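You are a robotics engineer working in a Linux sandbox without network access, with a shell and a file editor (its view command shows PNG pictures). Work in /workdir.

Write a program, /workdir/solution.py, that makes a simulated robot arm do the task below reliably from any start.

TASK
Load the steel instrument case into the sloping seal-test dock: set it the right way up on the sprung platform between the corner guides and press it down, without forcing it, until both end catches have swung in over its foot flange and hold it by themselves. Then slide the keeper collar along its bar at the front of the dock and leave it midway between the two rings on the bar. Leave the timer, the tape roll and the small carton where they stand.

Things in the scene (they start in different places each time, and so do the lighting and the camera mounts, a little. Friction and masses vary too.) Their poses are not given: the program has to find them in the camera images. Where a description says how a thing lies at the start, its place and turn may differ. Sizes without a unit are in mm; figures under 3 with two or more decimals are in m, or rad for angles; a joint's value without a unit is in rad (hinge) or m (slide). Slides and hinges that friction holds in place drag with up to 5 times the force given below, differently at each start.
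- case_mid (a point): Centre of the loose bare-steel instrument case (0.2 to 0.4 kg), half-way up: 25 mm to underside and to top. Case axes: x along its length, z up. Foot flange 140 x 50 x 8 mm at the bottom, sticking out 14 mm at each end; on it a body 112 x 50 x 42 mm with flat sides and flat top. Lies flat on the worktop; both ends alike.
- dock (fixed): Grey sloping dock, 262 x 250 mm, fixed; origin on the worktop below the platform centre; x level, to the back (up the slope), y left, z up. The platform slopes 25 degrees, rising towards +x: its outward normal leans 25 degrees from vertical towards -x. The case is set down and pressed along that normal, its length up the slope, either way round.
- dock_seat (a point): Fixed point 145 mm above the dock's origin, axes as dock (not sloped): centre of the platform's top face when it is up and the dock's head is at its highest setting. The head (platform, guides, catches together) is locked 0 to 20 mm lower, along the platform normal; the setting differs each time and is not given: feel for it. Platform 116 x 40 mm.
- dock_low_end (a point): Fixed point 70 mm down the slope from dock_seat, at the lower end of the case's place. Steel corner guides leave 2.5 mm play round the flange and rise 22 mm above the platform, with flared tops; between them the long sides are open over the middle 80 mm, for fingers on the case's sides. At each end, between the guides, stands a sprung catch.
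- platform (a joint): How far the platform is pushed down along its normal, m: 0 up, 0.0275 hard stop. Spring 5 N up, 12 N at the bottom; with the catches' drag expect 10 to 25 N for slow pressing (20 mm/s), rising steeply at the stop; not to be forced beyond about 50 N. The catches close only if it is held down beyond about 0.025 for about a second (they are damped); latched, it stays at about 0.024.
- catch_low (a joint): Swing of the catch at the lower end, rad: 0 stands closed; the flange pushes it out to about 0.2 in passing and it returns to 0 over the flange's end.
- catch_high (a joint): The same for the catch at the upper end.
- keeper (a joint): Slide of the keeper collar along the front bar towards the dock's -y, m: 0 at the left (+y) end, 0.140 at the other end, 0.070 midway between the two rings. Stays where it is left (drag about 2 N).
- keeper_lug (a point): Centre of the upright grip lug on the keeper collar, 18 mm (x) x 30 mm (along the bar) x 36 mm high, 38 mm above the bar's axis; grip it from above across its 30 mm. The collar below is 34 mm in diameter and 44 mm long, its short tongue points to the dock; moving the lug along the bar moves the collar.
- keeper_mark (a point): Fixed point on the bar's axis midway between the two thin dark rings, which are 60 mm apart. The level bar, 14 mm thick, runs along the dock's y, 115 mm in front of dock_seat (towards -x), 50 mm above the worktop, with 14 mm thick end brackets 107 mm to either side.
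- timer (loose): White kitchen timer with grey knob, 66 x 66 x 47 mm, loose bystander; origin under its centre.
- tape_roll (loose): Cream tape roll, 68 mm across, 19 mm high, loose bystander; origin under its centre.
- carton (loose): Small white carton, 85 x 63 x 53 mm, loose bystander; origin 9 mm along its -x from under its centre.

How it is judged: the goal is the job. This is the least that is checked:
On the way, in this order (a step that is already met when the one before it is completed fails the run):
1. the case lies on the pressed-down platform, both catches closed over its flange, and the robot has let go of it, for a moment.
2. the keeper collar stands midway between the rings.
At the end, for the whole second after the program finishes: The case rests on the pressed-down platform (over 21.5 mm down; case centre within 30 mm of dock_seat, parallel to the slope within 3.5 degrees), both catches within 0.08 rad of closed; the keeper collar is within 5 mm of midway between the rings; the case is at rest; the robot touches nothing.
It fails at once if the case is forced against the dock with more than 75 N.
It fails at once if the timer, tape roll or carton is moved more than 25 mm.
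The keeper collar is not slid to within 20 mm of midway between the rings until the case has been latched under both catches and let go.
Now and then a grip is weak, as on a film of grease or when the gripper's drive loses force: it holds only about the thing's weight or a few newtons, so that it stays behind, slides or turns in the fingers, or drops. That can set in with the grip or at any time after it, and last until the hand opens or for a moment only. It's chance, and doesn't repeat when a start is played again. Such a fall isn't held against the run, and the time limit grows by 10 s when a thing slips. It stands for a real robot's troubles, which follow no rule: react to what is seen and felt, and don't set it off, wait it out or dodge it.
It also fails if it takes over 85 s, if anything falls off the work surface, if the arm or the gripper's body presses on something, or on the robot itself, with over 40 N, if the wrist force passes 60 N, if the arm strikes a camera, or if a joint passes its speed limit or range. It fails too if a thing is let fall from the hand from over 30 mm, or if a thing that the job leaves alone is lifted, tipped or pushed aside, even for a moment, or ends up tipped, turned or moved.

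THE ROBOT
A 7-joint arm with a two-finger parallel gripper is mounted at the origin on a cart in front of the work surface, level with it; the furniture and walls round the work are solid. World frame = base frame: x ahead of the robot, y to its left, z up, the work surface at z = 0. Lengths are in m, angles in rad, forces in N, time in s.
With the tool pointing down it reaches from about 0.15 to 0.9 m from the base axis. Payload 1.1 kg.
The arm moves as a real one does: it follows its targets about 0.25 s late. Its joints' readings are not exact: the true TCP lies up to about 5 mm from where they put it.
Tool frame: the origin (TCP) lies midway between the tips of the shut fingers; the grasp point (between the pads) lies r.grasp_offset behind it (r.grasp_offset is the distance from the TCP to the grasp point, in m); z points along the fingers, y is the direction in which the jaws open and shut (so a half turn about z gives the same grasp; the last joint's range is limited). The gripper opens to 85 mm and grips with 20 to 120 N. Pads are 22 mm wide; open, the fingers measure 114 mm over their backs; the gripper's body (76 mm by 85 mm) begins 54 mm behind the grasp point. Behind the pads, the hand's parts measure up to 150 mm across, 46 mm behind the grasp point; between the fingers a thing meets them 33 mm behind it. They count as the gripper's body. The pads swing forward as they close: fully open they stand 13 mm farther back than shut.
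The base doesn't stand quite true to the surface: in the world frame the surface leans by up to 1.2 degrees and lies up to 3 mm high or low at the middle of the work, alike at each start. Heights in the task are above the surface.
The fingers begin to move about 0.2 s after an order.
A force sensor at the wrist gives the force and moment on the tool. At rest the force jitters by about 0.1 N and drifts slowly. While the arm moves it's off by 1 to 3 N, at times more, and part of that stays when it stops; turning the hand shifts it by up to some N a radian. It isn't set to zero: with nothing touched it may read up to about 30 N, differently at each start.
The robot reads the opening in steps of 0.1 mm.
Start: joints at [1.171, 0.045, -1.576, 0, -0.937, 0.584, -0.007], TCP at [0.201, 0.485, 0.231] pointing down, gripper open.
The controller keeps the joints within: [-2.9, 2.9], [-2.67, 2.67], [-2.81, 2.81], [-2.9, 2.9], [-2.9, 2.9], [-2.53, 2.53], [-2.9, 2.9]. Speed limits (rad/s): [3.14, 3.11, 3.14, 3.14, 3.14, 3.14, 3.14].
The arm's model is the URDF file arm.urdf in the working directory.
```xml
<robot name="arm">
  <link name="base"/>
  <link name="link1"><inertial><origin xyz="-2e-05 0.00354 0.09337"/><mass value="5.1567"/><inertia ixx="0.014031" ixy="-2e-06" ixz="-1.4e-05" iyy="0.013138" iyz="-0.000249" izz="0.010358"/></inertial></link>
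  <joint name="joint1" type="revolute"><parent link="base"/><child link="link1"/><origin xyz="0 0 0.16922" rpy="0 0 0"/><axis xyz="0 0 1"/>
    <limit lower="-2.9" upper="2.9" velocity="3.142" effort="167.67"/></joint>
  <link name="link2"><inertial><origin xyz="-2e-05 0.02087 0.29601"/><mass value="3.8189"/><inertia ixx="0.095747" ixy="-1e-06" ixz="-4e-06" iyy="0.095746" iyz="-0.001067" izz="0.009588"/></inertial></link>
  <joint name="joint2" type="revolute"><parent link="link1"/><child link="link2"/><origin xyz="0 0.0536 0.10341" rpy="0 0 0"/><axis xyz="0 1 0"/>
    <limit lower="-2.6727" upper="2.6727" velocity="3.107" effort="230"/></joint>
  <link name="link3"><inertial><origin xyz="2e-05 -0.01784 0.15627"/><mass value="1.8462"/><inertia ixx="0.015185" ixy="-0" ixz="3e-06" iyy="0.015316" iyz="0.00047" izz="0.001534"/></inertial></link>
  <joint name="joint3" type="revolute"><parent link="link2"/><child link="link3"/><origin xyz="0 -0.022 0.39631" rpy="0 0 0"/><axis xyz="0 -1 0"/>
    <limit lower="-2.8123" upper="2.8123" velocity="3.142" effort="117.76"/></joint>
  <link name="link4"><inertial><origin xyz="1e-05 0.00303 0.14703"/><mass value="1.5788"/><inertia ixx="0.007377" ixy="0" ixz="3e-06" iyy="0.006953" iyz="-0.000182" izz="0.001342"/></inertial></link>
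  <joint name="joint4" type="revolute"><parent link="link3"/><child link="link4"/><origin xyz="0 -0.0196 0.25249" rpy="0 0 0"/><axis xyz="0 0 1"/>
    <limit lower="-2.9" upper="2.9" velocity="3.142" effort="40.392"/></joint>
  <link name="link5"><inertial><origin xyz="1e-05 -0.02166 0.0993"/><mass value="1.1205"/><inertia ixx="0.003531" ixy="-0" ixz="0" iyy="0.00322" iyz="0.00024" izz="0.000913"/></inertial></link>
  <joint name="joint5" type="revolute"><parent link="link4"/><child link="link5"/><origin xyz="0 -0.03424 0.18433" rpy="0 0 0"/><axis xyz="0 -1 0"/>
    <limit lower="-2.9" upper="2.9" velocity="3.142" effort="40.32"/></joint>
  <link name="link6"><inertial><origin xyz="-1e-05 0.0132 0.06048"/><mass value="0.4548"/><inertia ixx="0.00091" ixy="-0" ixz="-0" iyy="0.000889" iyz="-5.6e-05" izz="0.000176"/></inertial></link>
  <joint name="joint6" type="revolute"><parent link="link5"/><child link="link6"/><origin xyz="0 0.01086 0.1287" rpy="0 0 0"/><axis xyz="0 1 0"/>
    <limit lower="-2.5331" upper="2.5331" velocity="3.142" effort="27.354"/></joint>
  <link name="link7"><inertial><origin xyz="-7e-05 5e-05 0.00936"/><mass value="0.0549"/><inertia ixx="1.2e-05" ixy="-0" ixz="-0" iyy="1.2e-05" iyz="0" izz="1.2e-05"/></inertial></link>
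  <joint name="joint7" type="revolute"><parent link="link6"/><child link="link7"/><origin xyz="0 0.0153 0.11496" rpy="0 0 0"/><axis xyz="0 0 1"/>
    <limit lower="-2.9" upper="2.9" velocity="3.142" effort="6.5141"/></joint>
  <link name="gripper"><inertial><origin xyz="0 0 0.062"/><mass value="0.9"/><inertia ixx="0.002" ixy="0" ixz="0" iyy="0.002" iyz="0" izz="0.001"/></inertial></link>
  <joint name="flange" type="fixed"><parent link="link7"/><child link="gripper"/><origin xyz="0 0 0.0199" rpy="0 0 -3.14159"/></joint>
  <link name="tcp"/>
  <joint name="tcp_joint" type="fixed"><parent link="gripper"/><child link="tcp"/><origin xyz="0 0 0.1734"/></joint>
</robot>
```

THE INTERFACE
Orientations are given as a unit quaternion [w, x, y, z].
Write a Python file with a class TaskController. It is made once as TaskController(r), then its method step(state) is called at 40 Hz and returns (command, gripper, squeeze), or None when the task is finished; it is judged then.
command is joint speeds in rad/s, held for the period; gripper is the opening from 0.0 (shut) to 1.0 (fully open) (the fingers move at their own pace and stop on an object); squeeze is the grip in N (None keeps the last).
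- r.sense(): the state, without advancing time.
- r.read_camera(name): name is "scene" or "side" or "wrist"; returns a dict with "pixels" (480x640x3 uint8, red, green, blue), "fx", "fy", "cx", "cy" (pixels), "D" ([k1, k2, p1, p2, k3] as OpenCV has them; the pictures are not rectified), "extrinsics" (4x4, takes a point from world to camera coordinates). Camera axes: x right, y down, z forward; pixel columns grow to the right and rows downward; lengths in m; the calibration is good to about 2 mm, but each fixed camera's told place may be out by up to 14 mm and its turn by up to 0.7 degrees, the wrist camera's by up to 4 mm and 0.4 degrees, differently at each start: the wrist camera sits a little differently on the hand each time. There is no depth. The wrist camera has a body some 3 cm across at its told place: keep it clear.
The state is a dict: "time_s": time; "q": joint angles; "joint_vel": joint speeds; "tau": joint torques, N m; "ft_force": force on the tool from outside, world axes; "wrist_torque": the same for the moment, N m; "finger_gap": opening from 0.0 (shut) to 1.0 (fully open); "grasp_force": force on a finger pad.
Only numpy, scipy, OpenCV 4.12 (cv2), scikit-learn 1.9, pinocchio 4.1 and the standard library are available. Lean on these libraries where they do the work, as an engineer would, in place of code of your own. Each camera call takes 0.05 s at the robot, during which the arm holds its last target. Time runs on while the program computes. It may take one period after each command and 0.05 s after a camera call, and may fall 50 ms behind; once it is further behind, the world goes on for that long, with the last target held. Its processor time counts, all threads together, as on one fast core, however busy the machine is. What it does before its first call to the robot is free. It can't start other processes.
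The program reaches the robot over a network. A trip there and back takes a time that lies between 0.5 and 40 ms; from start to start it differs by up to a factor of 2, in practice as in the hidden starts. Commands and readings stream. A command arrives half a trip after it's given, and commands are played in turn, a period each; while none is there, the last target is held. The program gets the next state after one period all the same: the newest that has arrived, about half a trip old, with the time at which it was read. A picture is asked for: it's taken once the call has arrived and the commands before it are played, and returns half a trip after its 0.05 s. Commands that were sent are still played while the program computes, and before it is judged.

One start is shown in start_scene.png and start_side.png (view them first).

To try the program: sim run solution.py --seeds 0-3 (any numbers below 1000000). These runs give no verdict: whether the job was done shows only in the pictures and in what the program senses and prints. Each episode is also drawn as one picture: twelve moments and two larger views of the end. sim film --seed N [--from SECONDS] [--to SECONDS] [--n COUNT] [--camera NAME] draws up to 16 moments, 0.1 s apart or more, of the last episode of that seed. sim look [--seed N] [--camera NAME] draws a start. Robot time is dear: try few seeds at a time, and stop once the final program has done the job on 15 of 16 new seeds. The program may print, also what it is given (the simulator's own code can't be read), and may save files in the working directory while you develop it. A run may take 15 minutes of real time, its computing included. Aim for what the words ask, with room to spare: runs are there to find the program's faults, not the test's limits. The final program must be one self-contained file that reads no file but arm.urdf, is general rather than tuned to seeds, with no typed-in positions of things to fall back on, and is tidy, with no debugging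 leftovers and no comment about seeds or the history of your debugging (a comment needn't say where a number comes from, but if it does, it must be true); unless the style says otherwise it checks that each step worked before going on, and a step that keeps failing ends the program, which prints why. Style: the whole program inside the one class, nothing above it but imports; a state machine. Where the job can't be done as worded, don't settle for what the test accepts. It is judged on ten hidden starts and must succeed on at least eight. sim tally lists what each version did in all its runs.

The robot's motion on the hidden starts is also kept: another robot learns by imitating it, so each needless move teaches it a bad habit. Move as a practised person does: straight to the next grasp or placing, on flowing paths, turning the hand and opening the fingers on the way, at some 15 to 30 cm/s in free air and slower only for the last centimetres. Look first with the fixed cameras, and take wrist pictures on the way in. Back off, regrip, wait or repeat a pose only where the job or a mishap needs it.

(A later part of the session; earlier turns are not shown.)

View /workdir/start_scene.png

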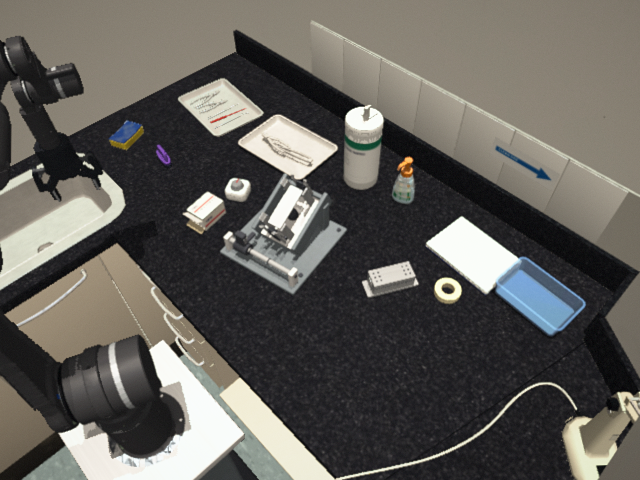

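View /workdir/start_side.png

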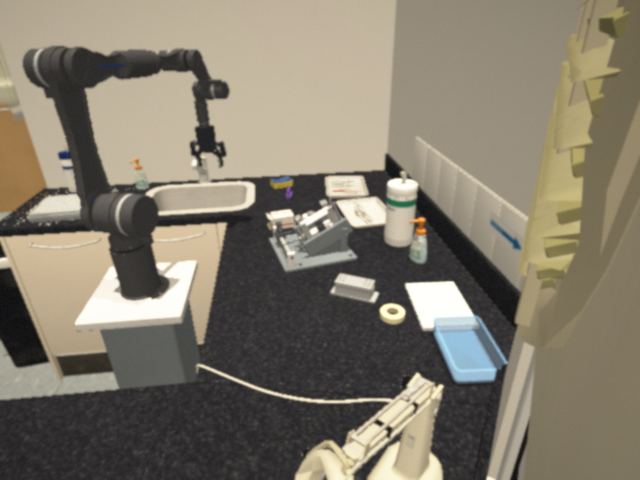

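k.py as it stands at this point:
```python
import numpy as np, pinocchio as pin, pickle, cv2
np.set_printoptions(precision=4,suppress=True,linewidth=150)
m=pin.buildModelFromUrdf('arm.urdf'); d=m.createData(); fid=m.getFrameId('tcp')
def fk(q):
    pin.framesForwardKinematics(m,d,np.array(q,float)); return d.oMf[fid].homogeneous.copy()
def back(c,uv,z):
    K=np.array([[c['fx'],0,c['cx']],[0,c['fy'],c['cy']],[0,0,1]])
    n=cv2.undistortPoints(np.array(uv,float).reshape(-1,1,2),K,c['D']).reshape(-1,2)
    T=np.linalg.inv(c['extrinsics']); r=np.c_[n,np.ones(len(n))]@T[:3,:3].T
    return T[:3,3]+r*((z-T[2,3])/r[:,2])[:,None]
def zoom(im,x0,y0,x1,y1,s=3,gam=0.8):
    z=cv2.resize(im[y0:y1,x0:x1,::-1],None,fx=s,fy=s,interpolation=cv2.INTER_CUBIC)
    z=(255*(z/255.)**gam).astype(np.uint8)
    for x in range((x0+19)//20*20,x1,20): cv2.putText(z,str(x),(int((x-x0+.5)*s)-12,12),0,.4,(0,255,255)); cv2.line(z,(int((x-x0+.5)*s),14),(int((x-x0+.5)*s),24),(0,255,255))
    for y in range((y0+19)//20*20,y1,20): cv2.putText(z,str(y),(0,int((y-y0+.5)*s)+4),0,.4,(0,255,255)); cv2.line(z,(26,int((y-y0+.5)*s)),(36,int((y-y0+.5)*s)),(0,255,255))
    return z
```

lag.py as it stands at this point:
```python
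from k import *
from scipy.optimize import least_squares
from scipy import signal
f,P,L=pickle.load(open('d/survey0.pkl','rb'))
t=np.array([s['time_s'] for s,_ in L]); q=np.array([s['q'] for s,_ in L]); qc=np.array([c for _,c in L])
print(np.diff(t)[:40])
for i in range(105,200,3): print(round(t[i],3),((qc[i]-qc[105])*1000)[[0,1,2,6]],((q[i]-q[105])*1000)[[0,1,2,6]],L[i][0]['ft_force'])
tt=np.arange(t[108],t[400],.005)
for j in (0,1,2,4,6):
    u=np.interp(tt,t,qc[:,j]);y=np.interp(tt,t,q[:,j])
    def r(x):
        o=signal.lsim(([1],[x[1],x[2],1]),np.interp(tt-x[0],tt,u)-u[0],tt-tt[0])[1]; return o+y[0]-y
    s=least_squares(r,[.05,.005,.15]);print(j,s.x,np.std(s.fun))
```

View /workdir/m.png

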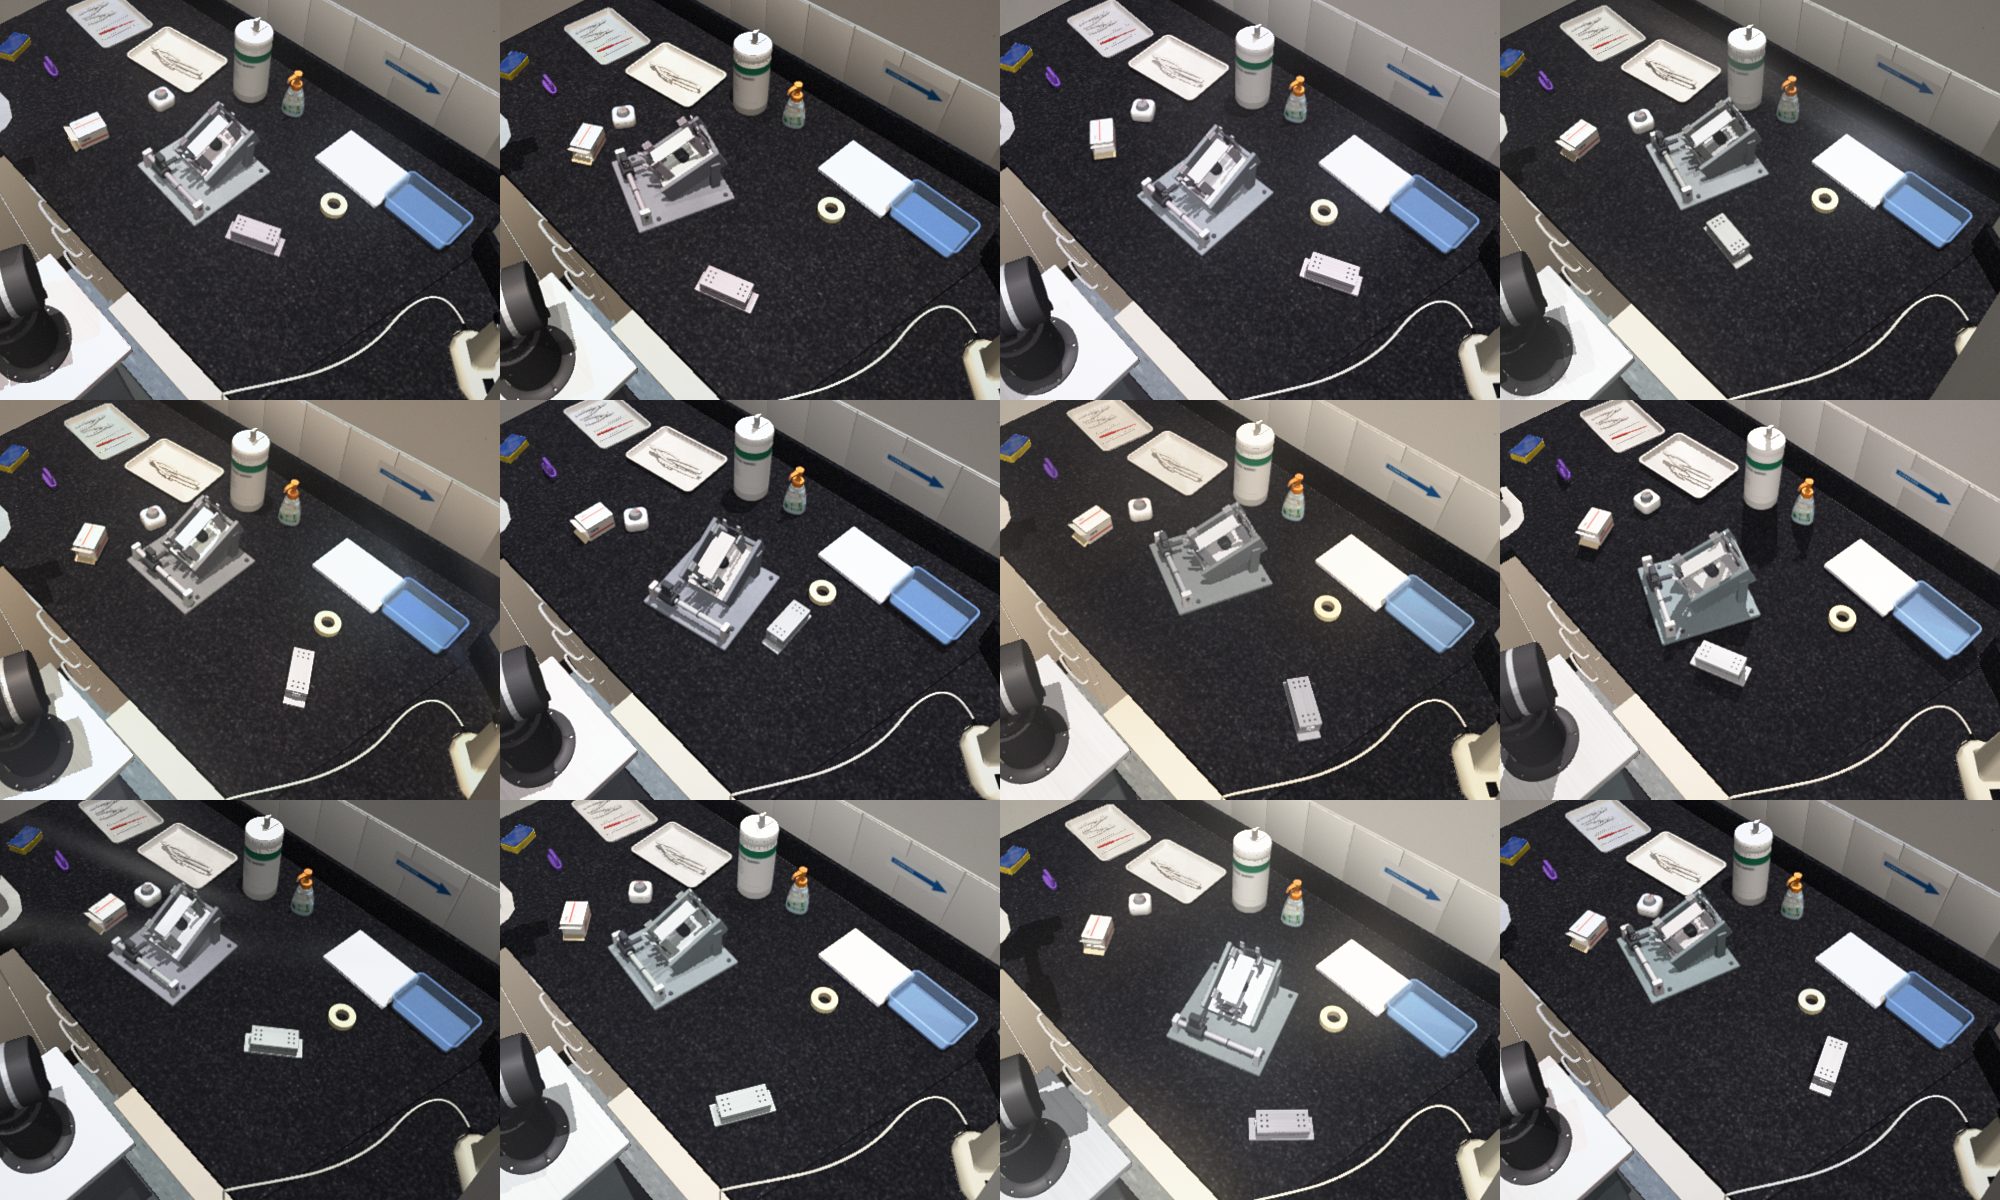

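```bash
cd /workdir; cat > vis.py <<'E'
import cv2
import numpy as np
import pinocchio as pin


class V:
    SLOPE = np.radians(25.0)
    DARK, WORKTOP, PAINT, STEEL = 0.2, 0.1, 0.65, 0.8

    @staticmethod
    def pose(xyz=(0, 0, 0), yaw=0.0, pitch=0.0, roll=0.0):
        T = np.eye(4)
        T[:3, :3] = pin.rpy.rpyToMatrix(roll, pitch, yaw)
        T[:3, 3] = xyz
        return T

    @staticmethod
    def apply(T, points):
        return points @ T[:3, :3].T + T[:3, 3]

    def build_shape(self, boxes, spots=(), pitch=6.0):
        """boxes: (frame, x range, y range, z range, tone, edges, slide); spots: (x, y, z, radius); all in mm."""
        frames, halves, tones, slides, rows = [], [], [], [], []
        for frame, xs, ys, zs, tone, edges, slide in boxes:
            span = np.sort([xs, ys, zs], axis=1) * 1e-3
            half = (span[:, 1] - span[:, 0]) / 2
            F = frame @ self.pose(span.mean(1))
            frames.append(F), halves.append(half), tones.append(tone), slides.append(slide)
            for k, i, j in ((0, 1, 2), (1, 0, 2), (2, 0, 1)):
                for si, sj in ((1, 1), (-1, 1), (1, -1), (-1, -1)):
                    if edges is None or (edges == "top" and (k == 2 or sj < 0)):
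                        continue
                    a, b, along = si * F[:3, i], sj * F[:3, j], F[:3, k]
                    n = max(1, int(2e3 * half[k] / pitch))
                    for u in ((np.arange(n) + 0.5) / n * 2 - 1) * max(half[k] - 0.002, 0):
                        p = F[:3, 3] + a * half[i] + b * half[j] + along * u
                        rows.append(np.r_[p, along, a + b, a, b, tone, slide, 0])
        for x, y, z, radius in spots:
            for t in np.arange(8) * np.pi / 4:
                out = np.array([np.cos(t), np.sin(t), 0])
                p = (np.array([x, y, z]) + radius * out) * 1e-3
                rows.append(np.r_[p, -out[1], out[0], 0, out, 0, 0, 1, 0, 0, -1, self.DARK, 0, 1])
        rows = np.array(rows).reshape(-1, 18)
        return dict(frames=np.array(frames), halves=np.array(halves), tones=np.array(tones), slides=np.array(slides),
                    point=rows[:, 0:3], along=rows[:, 3:6], out=rows[:, 6:9], face_a=rows[:, 9:12],
                    face_b=rows[:, 12:15], tone=rows[:, 15], slide=rows[:, 16].astype(int), spot=rows[:, 17] > 0)

    def build_dock(self):
        flat, slope = np.eye(4), self.seat
        dark, paint, steel = self.DARK, self.PAINT, self.STEEL
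        boxes = [(flat, (-144, 118), (-125, 125), (0, 8), paint, "all", 0),
                 (flat, (-121, -109), (-100, 100), (44, 56), steel, None, 0),
                 (slope, (88, 100), (-60, 60), (-85, -65), paint, None, 0),
                 (slope, (-58, 58), (-20, 20), (-6, 0), steel, "top", 1),
                 (slope, (-85, 85), (-58, 58), (-66, -58), steel, None, 1),
                 (flat, (-124, -106), (-15, 15), (67, 106), dark, "top", 2),
                 (flat, (-130, -100), (-22, 22), (35, 65), dark, None, 2),
                 (flat, (-100, -66), (-6, 6), (46, 54), dark, "top", 2)]
        for s in (-1, 1):
            boxes += [(slope, (-88, 88), (60 * s, 72 * s), (-130, -48), paint, "top", 0),
                      (flat, (-60, 80), (60 * s, 72 * s), (8, 60), paint, None, 0),
                      (flat, (-129, -101), (100 * s, 114 * s), (8, 62), steel, "top", 0),
                      (flat, (-118, -112), (28.7 * s, 31.3 * s), (56, 57), dark, "top", 0),
                      (slope, (68 * s, 78 * s), (-10, 10), (-58, 4), dark, None, 1)]
            for t in (-1, 1):
                boxes += [(slope, (41 * s, 65 * s), (27.5 * t, 36 * t), (-58, 22), steel, None, 1),
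                          (slope, (72.5 * s, 82 * s), (15 * t, 25 * t), (-58, 22), steel, None, 1)]
        return self.build_shape(boxes, [(x, y, 11, 6) for x in (-86, 98) for y in (-108, 108)], 8.0)

    def build_case(self):
        flat = np.eye(4)
        boxes = [(flat, (-70, 70), (-25, 25), (-25, -17), self.STEEL, "all", 0),
                 (flat, (-56, 56), (-25, 25), (-17, 25), self.STEEL, "all", 0)]
        return self.build_shape(boxes, [(x, y, 25, 2.3) for x in (-46, -34, 34, 46) for y in (-14, 0, 14)], 5.0)

    def hand_body(self, T, gap):
        flat, g = np.eye(4), 42.5 * gap
        boxes = [(flat, (-40, 40), (-45, 45), (-150, -72), self.DARK, None, 0)]
        for s in (-1, 1):
            boxes += [(flat, (-13, 13), (g * s, (g + 17) * s), (-60, 2 - 13 * gap ** 2), self.DARK, None, 0),
                      (flat, (-21, 21), (8 * s, 78 * s), (-120, -50), self.DARK, None, 0)]
        return dict(shape=self.build_shape(boxes), T=T, slides=np.zeros(2))

    def offsets(self, body):
        """Displacement of the fixed parts, the dock's head and the keeper."""
        return self.slide_axes * np.r_[0, body["slides"]][:, None]

    def box_frames(self, body):
        frames = body["shape"]["frames"].copy()
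        frames[:, :3, 3] += self.offsets(body)[body["shape"]["slides"]]
        return body["T"] @ frames

    def first_hit(self, bodies, eye, targets):
        """Along each ray from eye to a target: the first box's distance as a share of the target's, and its tone."""
        frames = np.concatenate([self.box_frames(b) for b in bodies])
        halves = np.concatenate([b["shape"]["halves"] for b in bodies])[:, :, None].astype(np.float32)
        tones = np.concatenate([b["shape"]["tones"] for b in bodies])
        Rt = frames[:, :3, :3].transpose(0, 2, 1)
        start = (Rt @ (eye - frames[:, :3, 3])[:, :, None]).astype(np.float32)
        inverse = 1 / ((Rt @ (targets - eye).T).astype(np.float32) + 1e-12)
        middle, reach = -start * inverse, halves * np.abs(inverse)
        near, far = (middle - reach).max(1), (middle + reach).min(1)
        near[(near > far) | (near < 0)] = np.inf
        depth = near.min(0)
        return depth, np.where(np.isfinite(depth), tones[near.argmin(0)], self.WORKTOP)

    def prepare(self, pic):
        grey = cv2.cvtColor(pic["pixels"], cv2.COLOR_RGB2GRAY).astype(np.float32)
        pic["log"] = cv2.log(cv2.GaussianBlur(grey, (5, 5), 0.8) + 40)
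        pic["eye"] = np.linalg.inv(pic["extrinsics"])[:3, 3]
        return pic

    def project(self, pic, points):
        p = self.apply(pic["extrinsics"], points)
        n = p[..., :2] / np.maximum(p[..., 2:], 1e-3)
        r2 = np.minimum((n * n).sum(-1, keepdims=True), 2.0)
        k1, k2, _, _, k3 = pic["D"]
        return n * (1 + r2 * (k1 + r2 * (k2 + r2 * k3))) * [pic["fx"], pic["fy"]] + [pic["cx"], pic["cy"]]

    @staticmethod
    def sample(image, uv):
        return cv2.remap(image, uv.astype(np.float32), None, cv2.INTER_LINEAR, borderMode=cv2.BORDER_REPLICATE)

    def edge_points(self, body, index):
        shape = body["shape"]
        return shape["point"][index] + self.offsets(body)[shape["slide"][index]]

    def visible_edges(self, pic, body, others):
        """The outline samples in view: their indices, outward image normals and expected contrast signs."""
        shape, T = body["shape"], body["T"]
        local = self.edge_points(body, slice(None))
        view = self.apply(np.linalg.inv(T), pic["eye"]) - local
        uv = self.project(pic, self.apply(T, local))
        outline = (view * shape["face_a"]).sum(1) * (view * shape["face_b"]).sum(1) < 0
        index = np.flatnonzero(outline & (np.abs(uv - [320, 240]) < [314, 234]).all(1))
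        local, view, uv = local[index], view[index], uv[index]
        out = np.cross(view, shape["along"][index])
        out *= (np.sign((out * shape["out"][index]).sum(1)) / np.linalg.norm(out, axis=1))[:, None]
        beside = self.apply(T, local + 0.001 * out)
        depth, behind = self.first_hit([body, *others], pic["eye"], beside)
        step = (depth - 1) * np.linalg.norm(view, axis=1)
        contrast = behind - shape["tone"][index]
        sign = np.where(np.abs(contrast) > 0.3, np.sign(contrast), 0)
        keep = (step > -0.002) & ((sign != 0) | (step > 0.006) & (shape["tone"][index] > self.DARK))
        tangent = self.project(pic, self.apply(T, local + 0.001 * shape["along"][index])) - uv
        normal = tangent[:, ::-1] * [1, -1]
        normal *= (np.sign((normal * (self.project(pic, beside) - uv)).sum(1))
                   / (np.linalg.norm(normal, axis=1) + 1e-9))[:, None]
        return index[keep], normal[keep], sign[keep]

    def find_edges(self, pic, uv, normal, sign, reach):
        """Offset along each normal to the best edge nearby, and that edge's strength."""
        steps = np.arange(-reach - 2, reach + 3)
        profile = self.sample(pic["log"], uv[:, None] + normal[:, None] * steps[:, None])
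        slope = profile[:, 2:] - profile[:, :-2]
        slope = np.where(sign[:, None] != 0, slope * sign[:, None], np.abs(slope))
        left, mid, right = slope[:, :-2], slope[:, 1:-1], slope[:, 2:]
        score = np.minimum(mid, 0.3) * ((mid >= left) & (mid > right)) * (1 - 0.5 * (steps[2:-2] / reach) ** 2)
        best = np.arange(len(uv)), score.argmax(1)
        bend = np.minimum(left[best] - 2 * mid[best] + right[best], -1e-6)
        return steps[2:-2][best[1]] + np.clip(0.5 * (left[best] - right[best]) / bend, -0.5, 0.5), score[best]

    def shift_search(self, pic, body, others, radius):
        """The body moved sideways, by at most radius, to where its outline fits best."""
        index, normal, sign = self.visible_edges(pic, body, others)
        pick = np.flatnonzero(sign)
        if len(pick) < 10:
            return body
        pick = pick[::1 + len(pick) // 120]
        points = self.apply(body["T"], self.edge_points(body, index[pick]))
        uv, across = self.project(pic, points), 2.0 * normal[pick] * sign[pick, None]
        scale = self.apply(pic["extrinsics"], points)[:, 2].mean() / pic["fx"]
        span = np.linspace(-1, 1, 2 * int(min(radius / scale / 2.5, 16)) + 3) * radius / scale
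        shifts = np.stack(np.meshgrid(span, span), -1).reshape(-1, 1, 2)
        slope = self.sample(pic["log"], uv + across + shifts) - self.sample(pic["log"], uv - across + shifts)
        best = shifts[np.clip(slope, -0.2, 0.5).mean(1).argmax(), 0]
        return dict(body, T=self.pose(best * scale @ pic["extrinsics"][:2, :3]) @ body["T"])

    def fit(self, pic, prior, others=(), search=0.0):
        """Iterated Kalman update of a body's pose and slides from the edges in one picture."""
        body = self.shift_search(pic, prior, others, search) if search else prior
        shape, information = prior["shape"], np.linalg.inv(prior["cov"])
        for stage, reach in enumerate((8, 8, 5, 4, 3, 2)):
            if stage in (0, 3):
                index, normal, sign = self.visible_edges(pic, body, others)
                if np.count_nonzero(sign) < 15:
                    return dict(prior, match=0.0, spots=0.0)
            T, local = body["T"], self.edge_points(body, index)
            points = self.apply(T, local)
            offset, strength = self.find_edges(pic, self.project(pic, points), normal, sign, reach)
            p = self.apply(pic["extrinsics"], points)
            pull = np.c_[normal, -(normal * p[:, :2]).sum(1) / p[:, 2]] * pic["fx"] / p[:, 2:]
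            pull = pull @ (pic["extrinsics"] @ T)[:3, :3]
            moves = (pull @ self.slide_axes[1:].T) * (shape["slide"][index, None] == [1, 2])
            J = np.c_[pull, np.cross(local, pull), moves]
            trust = np.clip(strength / 0.15, 0, 1) ** 2 * np.where(sign != 0, 1, 0.4 if stage > 1 else 0) * 0.3
            D = np.linalg.inv(prior["T"]) @ T
            drift = np.r_[D[:3, 3], pin.log3(D[:3, :3]), body["slides"] - prior["slides"]]
            step = np.zeros(8)
            for _ in range(3):
                weight = trust / (1 + ((offset - J @ step) / (0.3 * reach)) ** 2)
                H = (J.T * weight) @ J + information
                step = np.linalg.solve(H, (J.T * weight) @ offset - information @ drift)
            body = dict(body, T=T @ pin.exp6(step[:6]).homogeneous, slides=body["slides"] + step[6:])
        good = (np.abs(offset - J @ step) < 1.5) & (strength > 0.07)
        spot = shape["spot"][index]
        self.dbg = index, normal, sign, good, offset - J @ step
        return dict(body, cov=np.linalg.inv(H), match=good[sign != 0].mean(), spots=good[spot].sum() / 8)

    def locate(self, pic, body, turns, taken=None):
        """Search a fixed camera's picture for a body standing on the worktop by its bright silhouette."""
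        cell, low = 0.005, np.array([0.15, -0.7])
        xs, ys = np.meshgrid(np.arange(170), np.arange(260))
        plan = self.sample(pic["log"], self.project(pic, np.dstack([low[0] + xs * cell, low[1] + ys * cell, 0 * xs])))
        bright = np.clip((plan - np.percentile(plan, 35) - 0.15) / 0.25, 0, 1).astype(np.float32)
        corners = np.array([[x, y, z, 1] for x in (-1, 1) for y in (-1, 1) for z in (-1, 1)], float)
        shape, eye, height = body["shape"], pic["eye"], body["T"][2, 3]
        corners = corners * np.c_[shape["halves"], np.ones(len(shape["halves"]))][:, None]
        corners = (corners @ self.box_frames(dict(body, T=np.eye(4))).transpose(0, 2, 1))[..., :3]
        n = int((np.linalg.norm(corners, axis=2).max() * 1.3 + 0.03) / cell)
        padded = cv2.copyMakeBorder(bright, n, n, n, n, cv2.BORDER_CONSTANT, value=0.5)

        def template(xy, yaw):
            p = self.apply(self.pose((*xy, height), yaw), corners)
            cast = eye[:2] + (p[..., :2] - eye[:2]) * eye[2] / (eye[2] - np.maximum(p[..., 2:], 0))
            inside = np.zeros((2 * n + 1, 2 * n + 1), np.uint8)
            for hull in (((cast - xy) / cell + n) * 16).astype(np.int32):
                cv2.fillConvexPoly(inside, cv2.convexHull(hull), 1, shift=4)
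            rim = cv2.dilate(inside, np.ones((7, 7))) - inside
            return (inside / inside.sum() - rim / rim.sum()).astype(np.float32)

        def scores(area, xy, yaws):
            maps = np.array([cv2.matchTemplate(area, template(xy, a), cv2.TM_CCORR) for a in yaws])
            return maps.max(0), yaws[maps.argmax(0)]

        score, yaw = scores(padded, low + cell * np.array([85, 130]), turns)
        found = []
        for _ in range(3):
            row, col = np.clip(np.unravel_index(score.argmax(), score.shape), 5, np.array(score.shape) - 6)
            near, turn = scores(padded[row - 5:row + 2 * n + 6, col - 5:col + 2 * n + 6],
                                low + cell * np.array([col, row]), yaw[row, col] + np.radians(np.arange(-12, 13, 4)))
            i, j = np.unravel_index(near.argmax(), near.shape)
            xy = low + cell * np.array([col + j - 5, row + i - 5])
            found.append(self.fit(pic, dict(body, T=self.pose((*xy, height), turn[i, j]))))
            found[-1]["outline"] = near.max()
            cv2.circle(score, (int(col), int(row)), 14, -1, -1)
        self.found = found
        return max(found, key=lambda b: b["match"] * b["outline"])

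    def __init__(self):
        self.seat = self.pose((0, 0, 0.145), pitch=-self.SLOPE)
        self.slide_axes = np.array([[0, 0, 0], self.seat[:3, 2], [0, 1, 0]])
        self.dock_shape, self.case_shape = self.build_dock(), self.build_case()
E
cat > t1.py <<'E'
from k import *
import time
from vis import V
cv2.setNumThreads(1)
v=V()
def draw(v,pic,b,im,s=1,o=(0,0)):
    index,normal,sign,good,_=v.dbg
    uv=v.project(pic,v.apply(b['T'],v.edge_points(b,index)))
    for p,sg,g in zip(uv,sign,good): cv2.circle(im,tuple(int(x) for x in ((p-o+.5)*s-.5)*16),20,((0,255,0) if sg else (255,200,0)) if g else ((0,0,255) if sg else (255,0,255)),-1,cv2.LINE_AA,4)
def show(b): return np.r_[b['T'][:3,3]*1e3,np.degrees(pin.rpy.matrixToRpy(b['T'][:3,:3])),b['slides']*1e3,b['match'],b['spots']].round(2)
def cov(*a): return np.diag(np.array(a,float)**2)
if __name__=='__main__':
  f,P,L=pickle.load(open('d/survey0.pkl','rb'))
  pic=v.prepare(f['scene']); t=time.time()
  dock=v.locate(pic,dict(shape=v.dock_shape,T=np.eye(4),slides=np.array([-.01,.07]),cov=cov(.01,.01,.001,.003,.003,.1,.005,.005)),np.radians(np.arange(-60,61,12)))
  print(time.time()-t,[(show(b),b['outline']) for b in v.found]); t=time.time()
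  case=v.locate(pic,dict(shape=v.case_shape,T=v.pose((0,0,.025)),slides=np.zeros(2),cov=cov(.01,.01,.001,.003,.003,.1,.005,.005)),np.radians(np.arange(0,180,15)))
  print(time.time()-t,[(show(b),b['outline']) for b in v.found])
  dock['cov']=cov(.015,.015,.006,.012,.012,.03,.006,.005); case['cov']=cov(.015,.015,.006,.012,.012,.05,.006,.005)
  ims={}
  for i,p in enumerate(P):
    t=time.time(); v.prepare(p); hand=v.hand_body(np.linalg.inv(p['extrinsics'])@P[7]['extrinsics']@fk(P[7]['st']['q']),1.)
    im=cv2.resize(p['pixels'][...,::-1],None,fx=1.6,fy=1.6)
    b=v.fit(p,dock,[hand,case],.025); t=time.time()-t
    if b['match']: draw(v,p,b,im,1.6)
    c=v.fit(p,case,[hand,dock],.025)
    if c['match']: draw(v,p,c,im,1.6)
    print(i,p['tag'],round(t,3),show(b),show(c)[[0,1,2,3,4,5,8,9]]); ims[i]=im
  cv2.imwrite('m.png',np.vstack([np.hstack([ims[8],ims[10]]),np.hstack([ims[13],ims[34]])]))
E
OMP_NUM_THREADS=1 python t1.py
```

View /workdir/m.png

```text
0.14577364921569824 [(array([643.12, 118.01,   0.18,   0.02,  -0.01,  -8.95, -10.45,  71.14,   0.88,   1.75]), np.float32(0.8111188)), (array([768.13, 452.89,   0.12,  -0.01,   0.01,  11.18,  -9.78,  70.  ,   0.22,   0.  ]), np.float32(0.27639762)), (array([618.24,  76.09,  -0.05,   0.  ,  -0.  , -43.38, -10.17,  70.24,   0.18,   0.75]), np.float32(0.46260336))]
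0.06926965713500977 [(array([528.58, -87.67,  25.01,  -0.  ,  -0.  ,  19.05,   0.  ,   0.  ,   0.84,   8.38]), np.float32(0.90565926)), (array([192.86, 429.83,  25.  ,  -0.  ,  -0.  ,  92.98,   0.  ,   0.  ,   0.24,   0.12]), np.float32(0.49505526)), (array([ 891.  , -494.15,   25.07,    0.  ,    0.  ,   -5.06,    0.  ,    0.  ,    0.29,    2.5 ]), np.float32(0.5745298))]
0 mov 0.012 [643.12 118.01   0.18   0.02  -0.01  -8.95 -10.45  71.14   0.     0.  ] [528.58 -87.67  25.01  -0.    -0.    19.05   0.     0.  ]
1 mov 0.016 [643.12 118.01   0.18   0.02  -0.01  -8.95 -10.45  71.14   0.     0.  ] [528.58 -87.67  25.01  -0.    -0.    19.05   0.     0.  ]
2 mov 0.016 [643.12 118.01   0.18   0.02  -0.01  -8.95 -10.45  71.14   0.     0.  ] [528.58 -87.67  25.01  -0.    -0.    19.05   0.     0.  ]
3 mov 0.029 [637.96  98.63   2.68   0.17   0.04  -9.45 -10.45  71.14   0.98   0.88] [528.58 -87.67  25.01  -0.    -0.    19.05   0.     0.  ]
4 mov 0.036 [637.93 100.75   2.43   0.39   0.18  -9.22 -10.45  67.44   0.93   1.38] [528.58 -87.67  25.01  -0.    -0.    19.05   0.     0.  ]
5 mov 0.026 [636.82 103.28   5.14   0.59  -0.24  -9.15 -10.03  68.03   0.94   2.88] [528.58 -87.67  25.01  -0.    -0.    19.05   0.     0.  ]
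6 mov 0.025 [636.73 104.45   5.75   0.66  -0.22  -9.18  -9.91  68.2    0.94   2.5 ] [523.26 -94.53  26.18   0.01  -0.04  18.98   0.91   0.12]
7 rest 0.03 [636.81 105.03   5.92   0.75  -0.08  -9.23  -9.78  68.2    0.93   2.25] [523.49 -94.66  26.4    0.12  -0.06  19.49   0.9    1.5 ]
8 rest 0.028 [638.7  106.98   7.2    1.06   0.13  -9.2   -7.78  69.33   0.97   3.62] [524.67 -94.4   22.59   0.35  -0.24  19.03   0.85   8.5 ]
9 rest 0.027 [638.65 107.69   6.2    1.21  -0.13  -9.11  -8.29  69.34   0.98   2.5 ] [525.37 -92.79  24.13   0.07  -0.28  18.9    0.85   4.25]
10 rest 0.028 [638.62 107.43   5.98   1.29  -0.01  -9.1   -9.61  71.14   0.97   1.38] [525.04 -93.49  24.07   0.09  -0.14  19.38   0.78   3.62]
11 rest 0.026 [637.89 105.43   6.74   0.7    0.16  -9.17  -7.49  63.94   0.91   2.  ] [528.58 -87.67  25.01  -0.    -0.    19.05   0.     0.  ]
12 rest 0.027 [638.52 104.93   7.07   0.83   0.14  -9.22  -6.73  69.23   0.95   2.  ] [525.05 -95.64  25.17   0.22  -0.05  18.84   0.81   0.5 ]
13 rest 0.028 [637.53 105.84   5.77   1.33  -0.01  -9.17 -10.43  70.59   0.96   2.38] [524.38 -93.45  28.87   0.3   -0.23  18.79   0.73   3.12]
14 mov 0.028 [637.52 105.81   5.74   1.33   0.02  -9.16 -10.4   70.61   0.96   2.38] [524.34 -93.45  29.06   0.28  -0.23  18.78   0.71   2.5 ]
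15 mov 0.029 [637.32 105.41   5.66   1.28   0.06  -9.14 -10.41  70.64   0.95   2.5 ] [524.45 -94.04  28.62   0.26  -0.24  19.14   0.73   2.88]
16 mov 0.025 [637.19 104.75   5.53   1.15   0.13  -9.19 -10.55  70.37   0.96   1.75] [528.58 -87.67  25.01  -0.    -0.    19.05   0.     0.  ]
17 mov 0.026 [637.55 104.08   5.38   0.99   0.15  -9.19 -10.53  70.01   0.92   1.88] [528.58 -87.67  25.01  -0.    -0.    19.05   0.     0.  ]
18 mov 0.026 [638.25 103.2    5.78   0.76   0.29  -9.27  -9.91  70.09   0.92   1.12] [528.58 -87.67  25.01  -0.    -0.    19.05   0.     0.  ]
19 mov 0.026 [639.08 102.92   5.98   0.6    0.41  -9.22  -8.84  69.89   0.93   1.  ] [528.58 -87.67  25.01  -0.    -0.    19.05   0.     0.  ]
20 rest 0.027 [639.38 102.88   6.05   0.58   0.39  -9.2   -8.9   69.86   0.93   1.  ] [528.58 -87.67  25.01  -0.    -0.    19.05   0.     0.  ]
21 rest 0.03 [639.21 103.31   7.06   0.34   0.13  -9.29  -9.49  68.88   0.94   2.  ] [528.58 -87.67  25.01  -0.    -0.    19.05   0.     0.  ]
22 mov 0.036 [639.2  103.35   6.88   0.35   0.1   -9.28  -9.53  68.93   0.94   2.  ] [528.58 -87.67  25.01  -0.    -0.    19.05   0.     0.  ]
23 mov 0.027 [638.82 103.6    7.16   0.47   0.15  -9.3   -9.59  68.95   0.95   2.  ] [528.58 -87.67  25.01  -0.    -0.    19.05   0.     0.  ]
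24 mov 0.029 [638.41 104.42   7.46   0.57   0.22  -9.31  -9.49  68.9    0.96   2.  ] [528.58 -87.67  25.01  -0.    -0.    19.05   0.     0.  ]
25 mov 0.027 [638.24 105.7    7.03   0.78   0.08  -9.33  -9.34  68.92   0.97   2.  ] [528.58 -87.67  25.01  -0.    -0.    19.05   0.     0.  ]
26 mov 0.028 [638.65 106.68   7.35   0.78   0.28  -9.28  -8.64  71.89   0.97   2.75] [525.1  -92.38  27.76   0.01  -0.18  18.8    0.89   2.88]
27 rest 0.027 [638.91 107.14   7.5    0.81   0.24  -9.3   -8.69  70.73   0.97   3.12] [525.14 -92.47  26.72   0.2   -0.33  18.97   0.85   5.12]
28 mov 0.028 [638.91 107.07   7.49   0.91   0.27  -9.3   -8.63  70.57   0.97   3.12] [525.18 -92.41  26.9    0.18  -0.33  18.94   0.86   5.25]
29 mov 0.028 [639.23 106.72   7.71   0.95   0.27  -9.26  -8.6   69.45   0.99   3.38] [525.7  -92.39  27.88   0.3   -0.26  18.9    0.85   5.25]
30 mov 0.026 [639.81 106.29   7.87   0.83   0.37  -9.24  -8.09  69.54   0.97   3.  ] [526.82 -92.3   29.93   0.49  -0.27  18.85   0.79   4.  ]
31 mov 0.036 [640.02 105.81   7.93   1.21  -0.03  -9.32 -10.01  71.14   0.94   1.38] [526.64 -94.25  25.86   0.21  -0.47  19.15   0.79   7.25]
32 mov 0.024 [638.51 107.05   2.25   0.42   0.31  -9.14  -9.25  71.14   0.95   1.  ] [527.57 -95.04  26.73  -0.27  -0.37  19.09   0.76   6.25]
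33 rest 0.032 [638.75 107.14   2.05   0.38   0.32  -9.18 -10.45  71.14   0.98   1.  ] [527.26 -94.46  25.98   0.25  -0.42  19.02   0.78   6.38]
34 rest 0.024 [639.01 106.94   0.45   0.02   0.03  -9.35 -10.45  71.14   1.     1.  ] [527.05 -94.85  25.65   0.36  -0.59  19.01   0.75   4.25]
```

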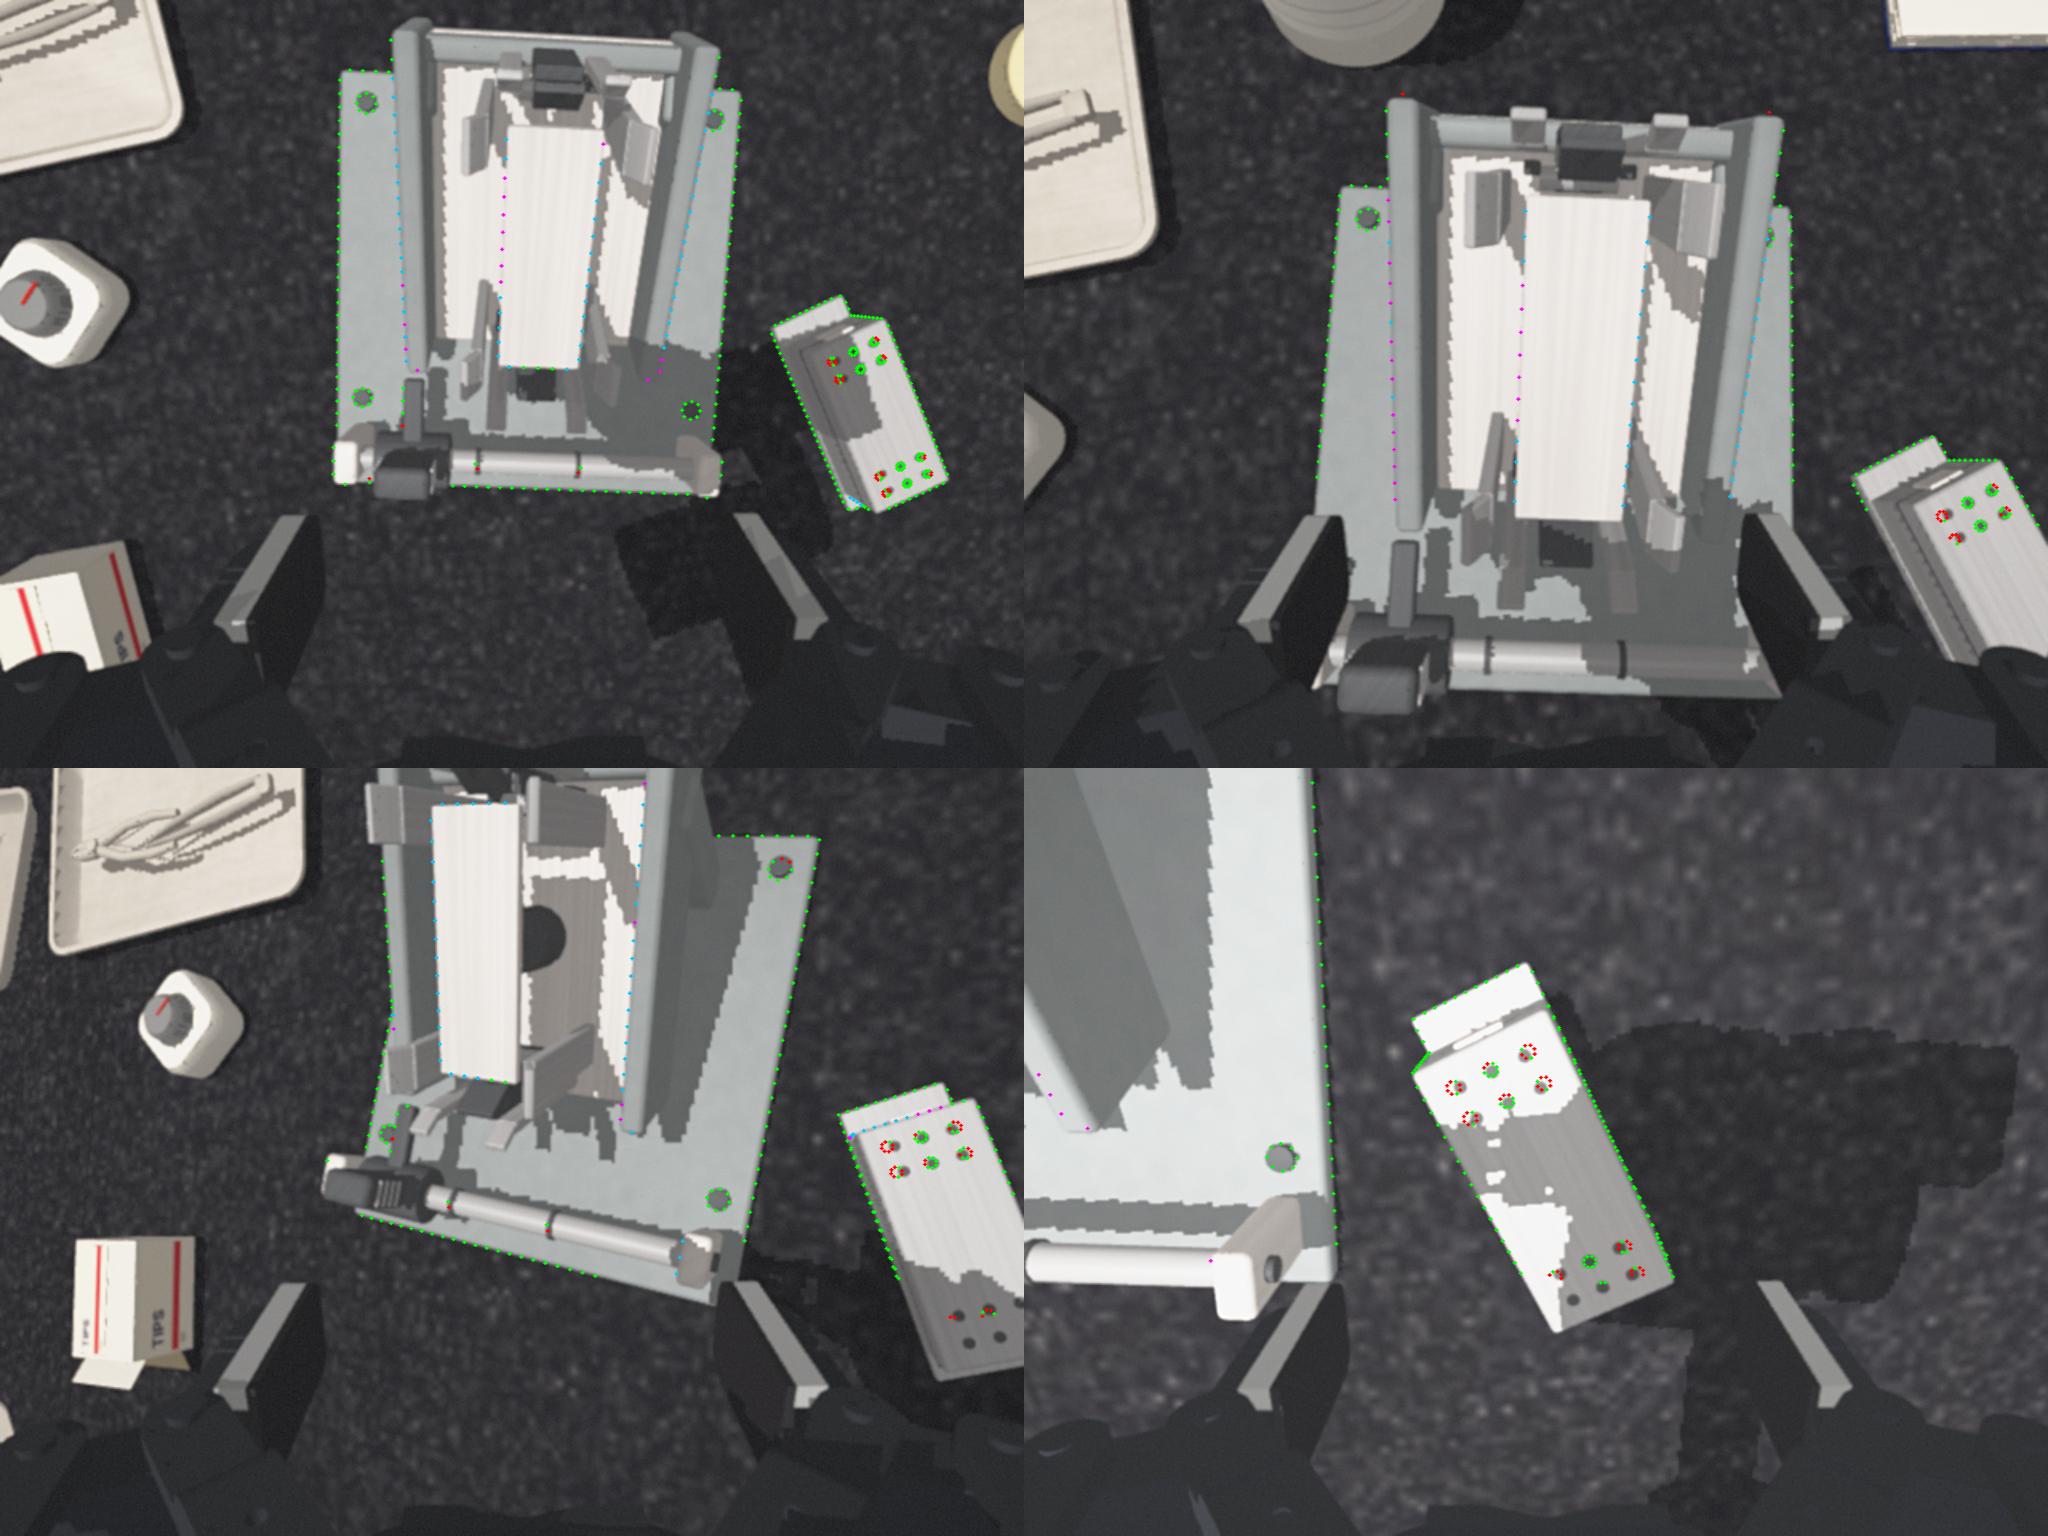

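```bash
cd /workdir; cat > cal.py <<'E'
from t1 import *
from scipy.optimize import least_squares
f,P,L=pickle.load(open('d/survey0.pkl','rb'))
G=dict(x0=-144,x1=118,py=125,pz=8,pb=0,ck_o=72,ck_i=60,ck_n=-48,ck_s0=-88,ck_s1=88,bx0=-86,bx1=98,by=108,bz=11,br=6,bk_x=14,bk_z=62,lug_z=106,head=-10,keep=70,d0=34,d1=46,dy=12,dr=2.3,cw=25,cl=56,fl=70,tg=-66,tw=6)
def dock(g):
    flat,slope=np.eye(4),v.seat; dark,paint,steel=v.DARK,v.PAINT,v.STEEL
    boxes=[(flat,(g['x0'],g['x1']),(-g['py'],g['py']),(g['pb'],g['pz']),paint,'all',0),
     (flat,(-121,-109),(-100,100),(44,56),steel,None,0),(slope,(84,96),(-60,60),(-85,-60),paint,None,0),
     (slope,(-58,58),(-20,20),(-6,0),steel,'top',1),(slope,(-85,85),(-58,58),(-66,-58),steel,None,1),
     (flat,(-124,-106),(-15,15),(67,g['lug_z']),dark,'top',2),(flat,(-130,-100),(-22,22),(35,65),dark,None,2),(flat,(-100,g['tg']),(-g['tw'],g['tw']),(46,54),dark,'top',2)]
    for s in(-1,1):
        boxes+=[(slope,(g['ck_s0'],g['ck_s1']),(g['ck_i']*s,g['ck_o']*s),(-130,g['ck_n']),paint,'top',0),(flat,(-60,80),(60*s,72*s),(8,60),paint,None,0),
          (flat,(-115-g['bk_x'],-115+g['bk_x']),(100*s,114*s),(8,g['bk_z']),steel,'top',0),(flat,(-118,-112),(28.7*s,31.3*s),(56,57),dark,'top',0),(slope,(68*s,78*s),(-10,10),(-58,4),dark,None,1)]
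        for t in(-1,1): boxes+=[(slope,(41*s,65*s),(27.5*t,36*t),(-58,22),steel,None,1),(slope,(72.5*s,82*s),(15*t,25*t),(-58,22),steel,None,1)]
    return v.build_shape(boxes,[(x,y,g['bz'],g['br']) for x in(g['bx0'],g['bx1']) for y in(-g['by'],g['by'])],7.3)
def case(g):
    flat=np.eye(4)
    return v.build_shape([(flat,(-g['fl'],g['fl']),(-g['cw'],g['cw']),(-25,-17),v.STEEL,'all',0),(flat,(-g['cl'],g['cl']),(-g['cw'],g['cw']),(-17,25),v.STEEL,'all',0)],[(s*x,y,25,g['dr']) for s in(-1,1) for x in(g['d0'],g['d1']) for y in(-g['dy'],0,g['dy'])],5.3)
def hand(T,gap):
    flat,g=np.eye(4),42.5*gap; boxes=[(flat,(-38,38),(-42,42),(-150,-73),v.DARK,None,0)]
    for s in(-1,1): boxes+=[(flat,(-12,12),(g*s,(g+14)*s),(-60,2-13*gap**2),v.DARK,None,0),(flat,(-17,17),((g-5)*s,78*s),(-120,-56),v.DARK,None,0)]
    return dict(shape=v.build_shape(boxes),T=T,slides=np.zeros(2))
M=np.linalg.inv(fk(P[7]['st']['q']))@np.linalg.inv(P[7]['extrinsics'])
use=[5,7,8,9,10,11,12,13,17,20,21,24,27,30,31,33,34]
keys=list(G)
Td=v.pose((.638,.106,.006),np.radians(-9.2),0,.012);Tc=v.pose((.525,-.094,.026),np.radians(19))
for it in range(3):
    sh=[dock(G),case(G)]; obs=[]
    dsh={}
    for k in keys:
        g=dict(G);g[k]+=1e-4; dsh[k]=[(a['point']-b['point'])/1e-4 for a,b in zip((dock(g),case(g)),sh)]
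    nk=len(keys); N=nk+18+6*len(use); rows=[];rhs=[]
    B=[dict(shape=sh[0],T=Td,slides=np.array([G['head'],G['keep']])*1e-3,cov=cov(.005,.005,.006,.012,.012,.03,.001,.001)),dict(shape=sh[1],T=Tc,slides=np.zeros(2),cov=cov(.005,.005,.006,.012,.012,.03,.003,.001))]
    for n,i in enumerate(use):
        p=v.prepare(P[i]); h=hand(np.linalg.inv(p['extrinsics'])@np.linalg.inv(M),1.)
        for o in(0,1):
            b=v.fit(p,B[o],[h,B[1-o]],.01)
            if b['match']<.5: continue
            idx,nr,sg,good,_=v.dbg
            uv=v.project(p,v.apply(b['T'],v.edge_points(b,idx))); off,st=v.find_edges(p,uv,nr,sg,3)
            ok=st>.1; idx,nr=idx[ok],nr[ok]; tgt=uv[ok]+nr*off[ok,None]
            loc=v.edge_points(B[o],idx); W=v.apply(B[o]['T'],loc); r=((tgt-v.project(p,W))*nr).sum(1)
            pc=v.apply(p['extrinsics'],W); pc_=np.c_[nr,-(nr*pc[:,:2]).sum(1)/pc[:,2]]*p['fx']/pc[:,2:]; pl=pc_@(p['extrinsics']@B[o]['T'])[:3,:3]
            J=np.zeros((len(r),N))
            for j,k in enumerate(keys): J[:,j]=(pl*dsh[k][o][idx]).sum(1)
            for k,a in(('head',1),('keep',2)): J[:,keys.index(k)]=(pl@v.slide_axes[a])*(sh[o]['slide'][idx]==a)*1e-3
            J[:,nk+6*o:nk+6*o+6]=np.c_[pl,np.cross(loc,pl)]
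            J[:,nk+12:nk+18]=J[:,nk+18+6*n:nk+24+6*n]=np.c_[pc_,np.cross(pc,pc_)]
            rows.append(J);rhs.append(r)
    J=np.vstack(rows);r=np.concatenate(rhs)
    sig=np.r_[np.full(nk,3.),[1]*12,[.003]*3,[.005]*3,np.tile([.0007]*3+[.001]*3,len(use))]; x=np.zeros(N)
    for _ in range(12):
        w=1/(1+((r-J@x)/max(.6,4*.6**_))**2); H=(J.T*w)@J+np.diag(sig**-2); x=np.linalg.solve(H,(J.T*w)@r)
    for j,k in enumerate(keys): G[k]+=x[j]
    Td=Td@pin.exp6(x[nk:nk+6]).homogeneous;Tc=Tc@pin.exp6(x[nk+6:nk+12]).homogeneous
    print(np.median(abs(r-J@x)),x[nk+12:nk+18])
sd=np.sqrt(np.diag(np.linalg.inv(H)))
print({k:(round(float(G[k]),1),round(float(sd[j]),1)) for j,k in enumerate(keys)})
for T in(Td,Tc): print(T[:3,3],np.degrees(pin.rpy.matrixToRpy(T[:3,:3])))
p=P[7];h=hand(np.linalg.inv(p['extrinsics'])@np.linalg.inv(M),1.)
u,w=np.meshgrid(np.arange(640),np.arange(480)); tg=back(p,np.c_[u.ravel(),w.ravel()],0); dd,_=v.first_hit([h],p['eye'],tg)
im=(255*(p['pixels'][...,::-1]/255.)**.6).astype(np.uint8); im[...,2][np.isfinite(dd).reshape(480,640)]=160; cv2.imwrite('m.png',im)
E
OMP_NUM_THREADS=1 python cal.py
```

View /workdir/m.png

```text
0.14780638723799244 [ 0.0025  0.0021 -0.0012 -0.0013 -0.0086  0.0085]
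0.14272419301110606 [ 0.0025  0.0021 -0.0011 -0.0014 -0.0085  0.0088]
0.1420592343620597 [ 0.0025  0.0021 -0.0011 -0.0013 -0.0086  0.0088]
{'x0': (-142.5, 0.3), 'x1': (119.7, 0.3), 'py': (125.1, 0.1), 'pz': (8.7, 0.5), 'pb': (2.2, 0.8), 'ck_o': (71.7, 0.1), 'ck_i': (60.7, 0.1), 'ck_n': (-46.7, 0.5), 'ck_s0': (-87.8, 0.4), 'ck_s1': (88.1, 0.3), 'bx0': (-84.5, 0.2), 'bx1': (100.7, 0.3), 'by': (108.1, 0.1), 'bz': (11.9, 0.5), 'br': (6.1, 0.1), 'bk_x': (12.5, 0.3), 'bk_z': (62.8, 0.5), 'lug_z': (98.2, 0.7), 'head': (-10.0, 0.5), 'keep': (68.9, 0.2), 'd0': (33.0, 0.1), 'd1': (45.0, 0.1), 'dy': (12.0, 0.1), 'dr': (2.1, 0.0), 'cw': (25.0, 0.1), 'cl': (55.5, 0.1), 'fl': (69.8, 0.1), 'tg': (-64.3, 0.5), 'tw': (6.7, 0.2)}
[0.6394 0.1062 0.0046] [ 0.7331  0.2333 -8.6481]
[ 0.5298 -0.0947  0.026 ] [ 0.7456 -0.2273 19.5407]
```

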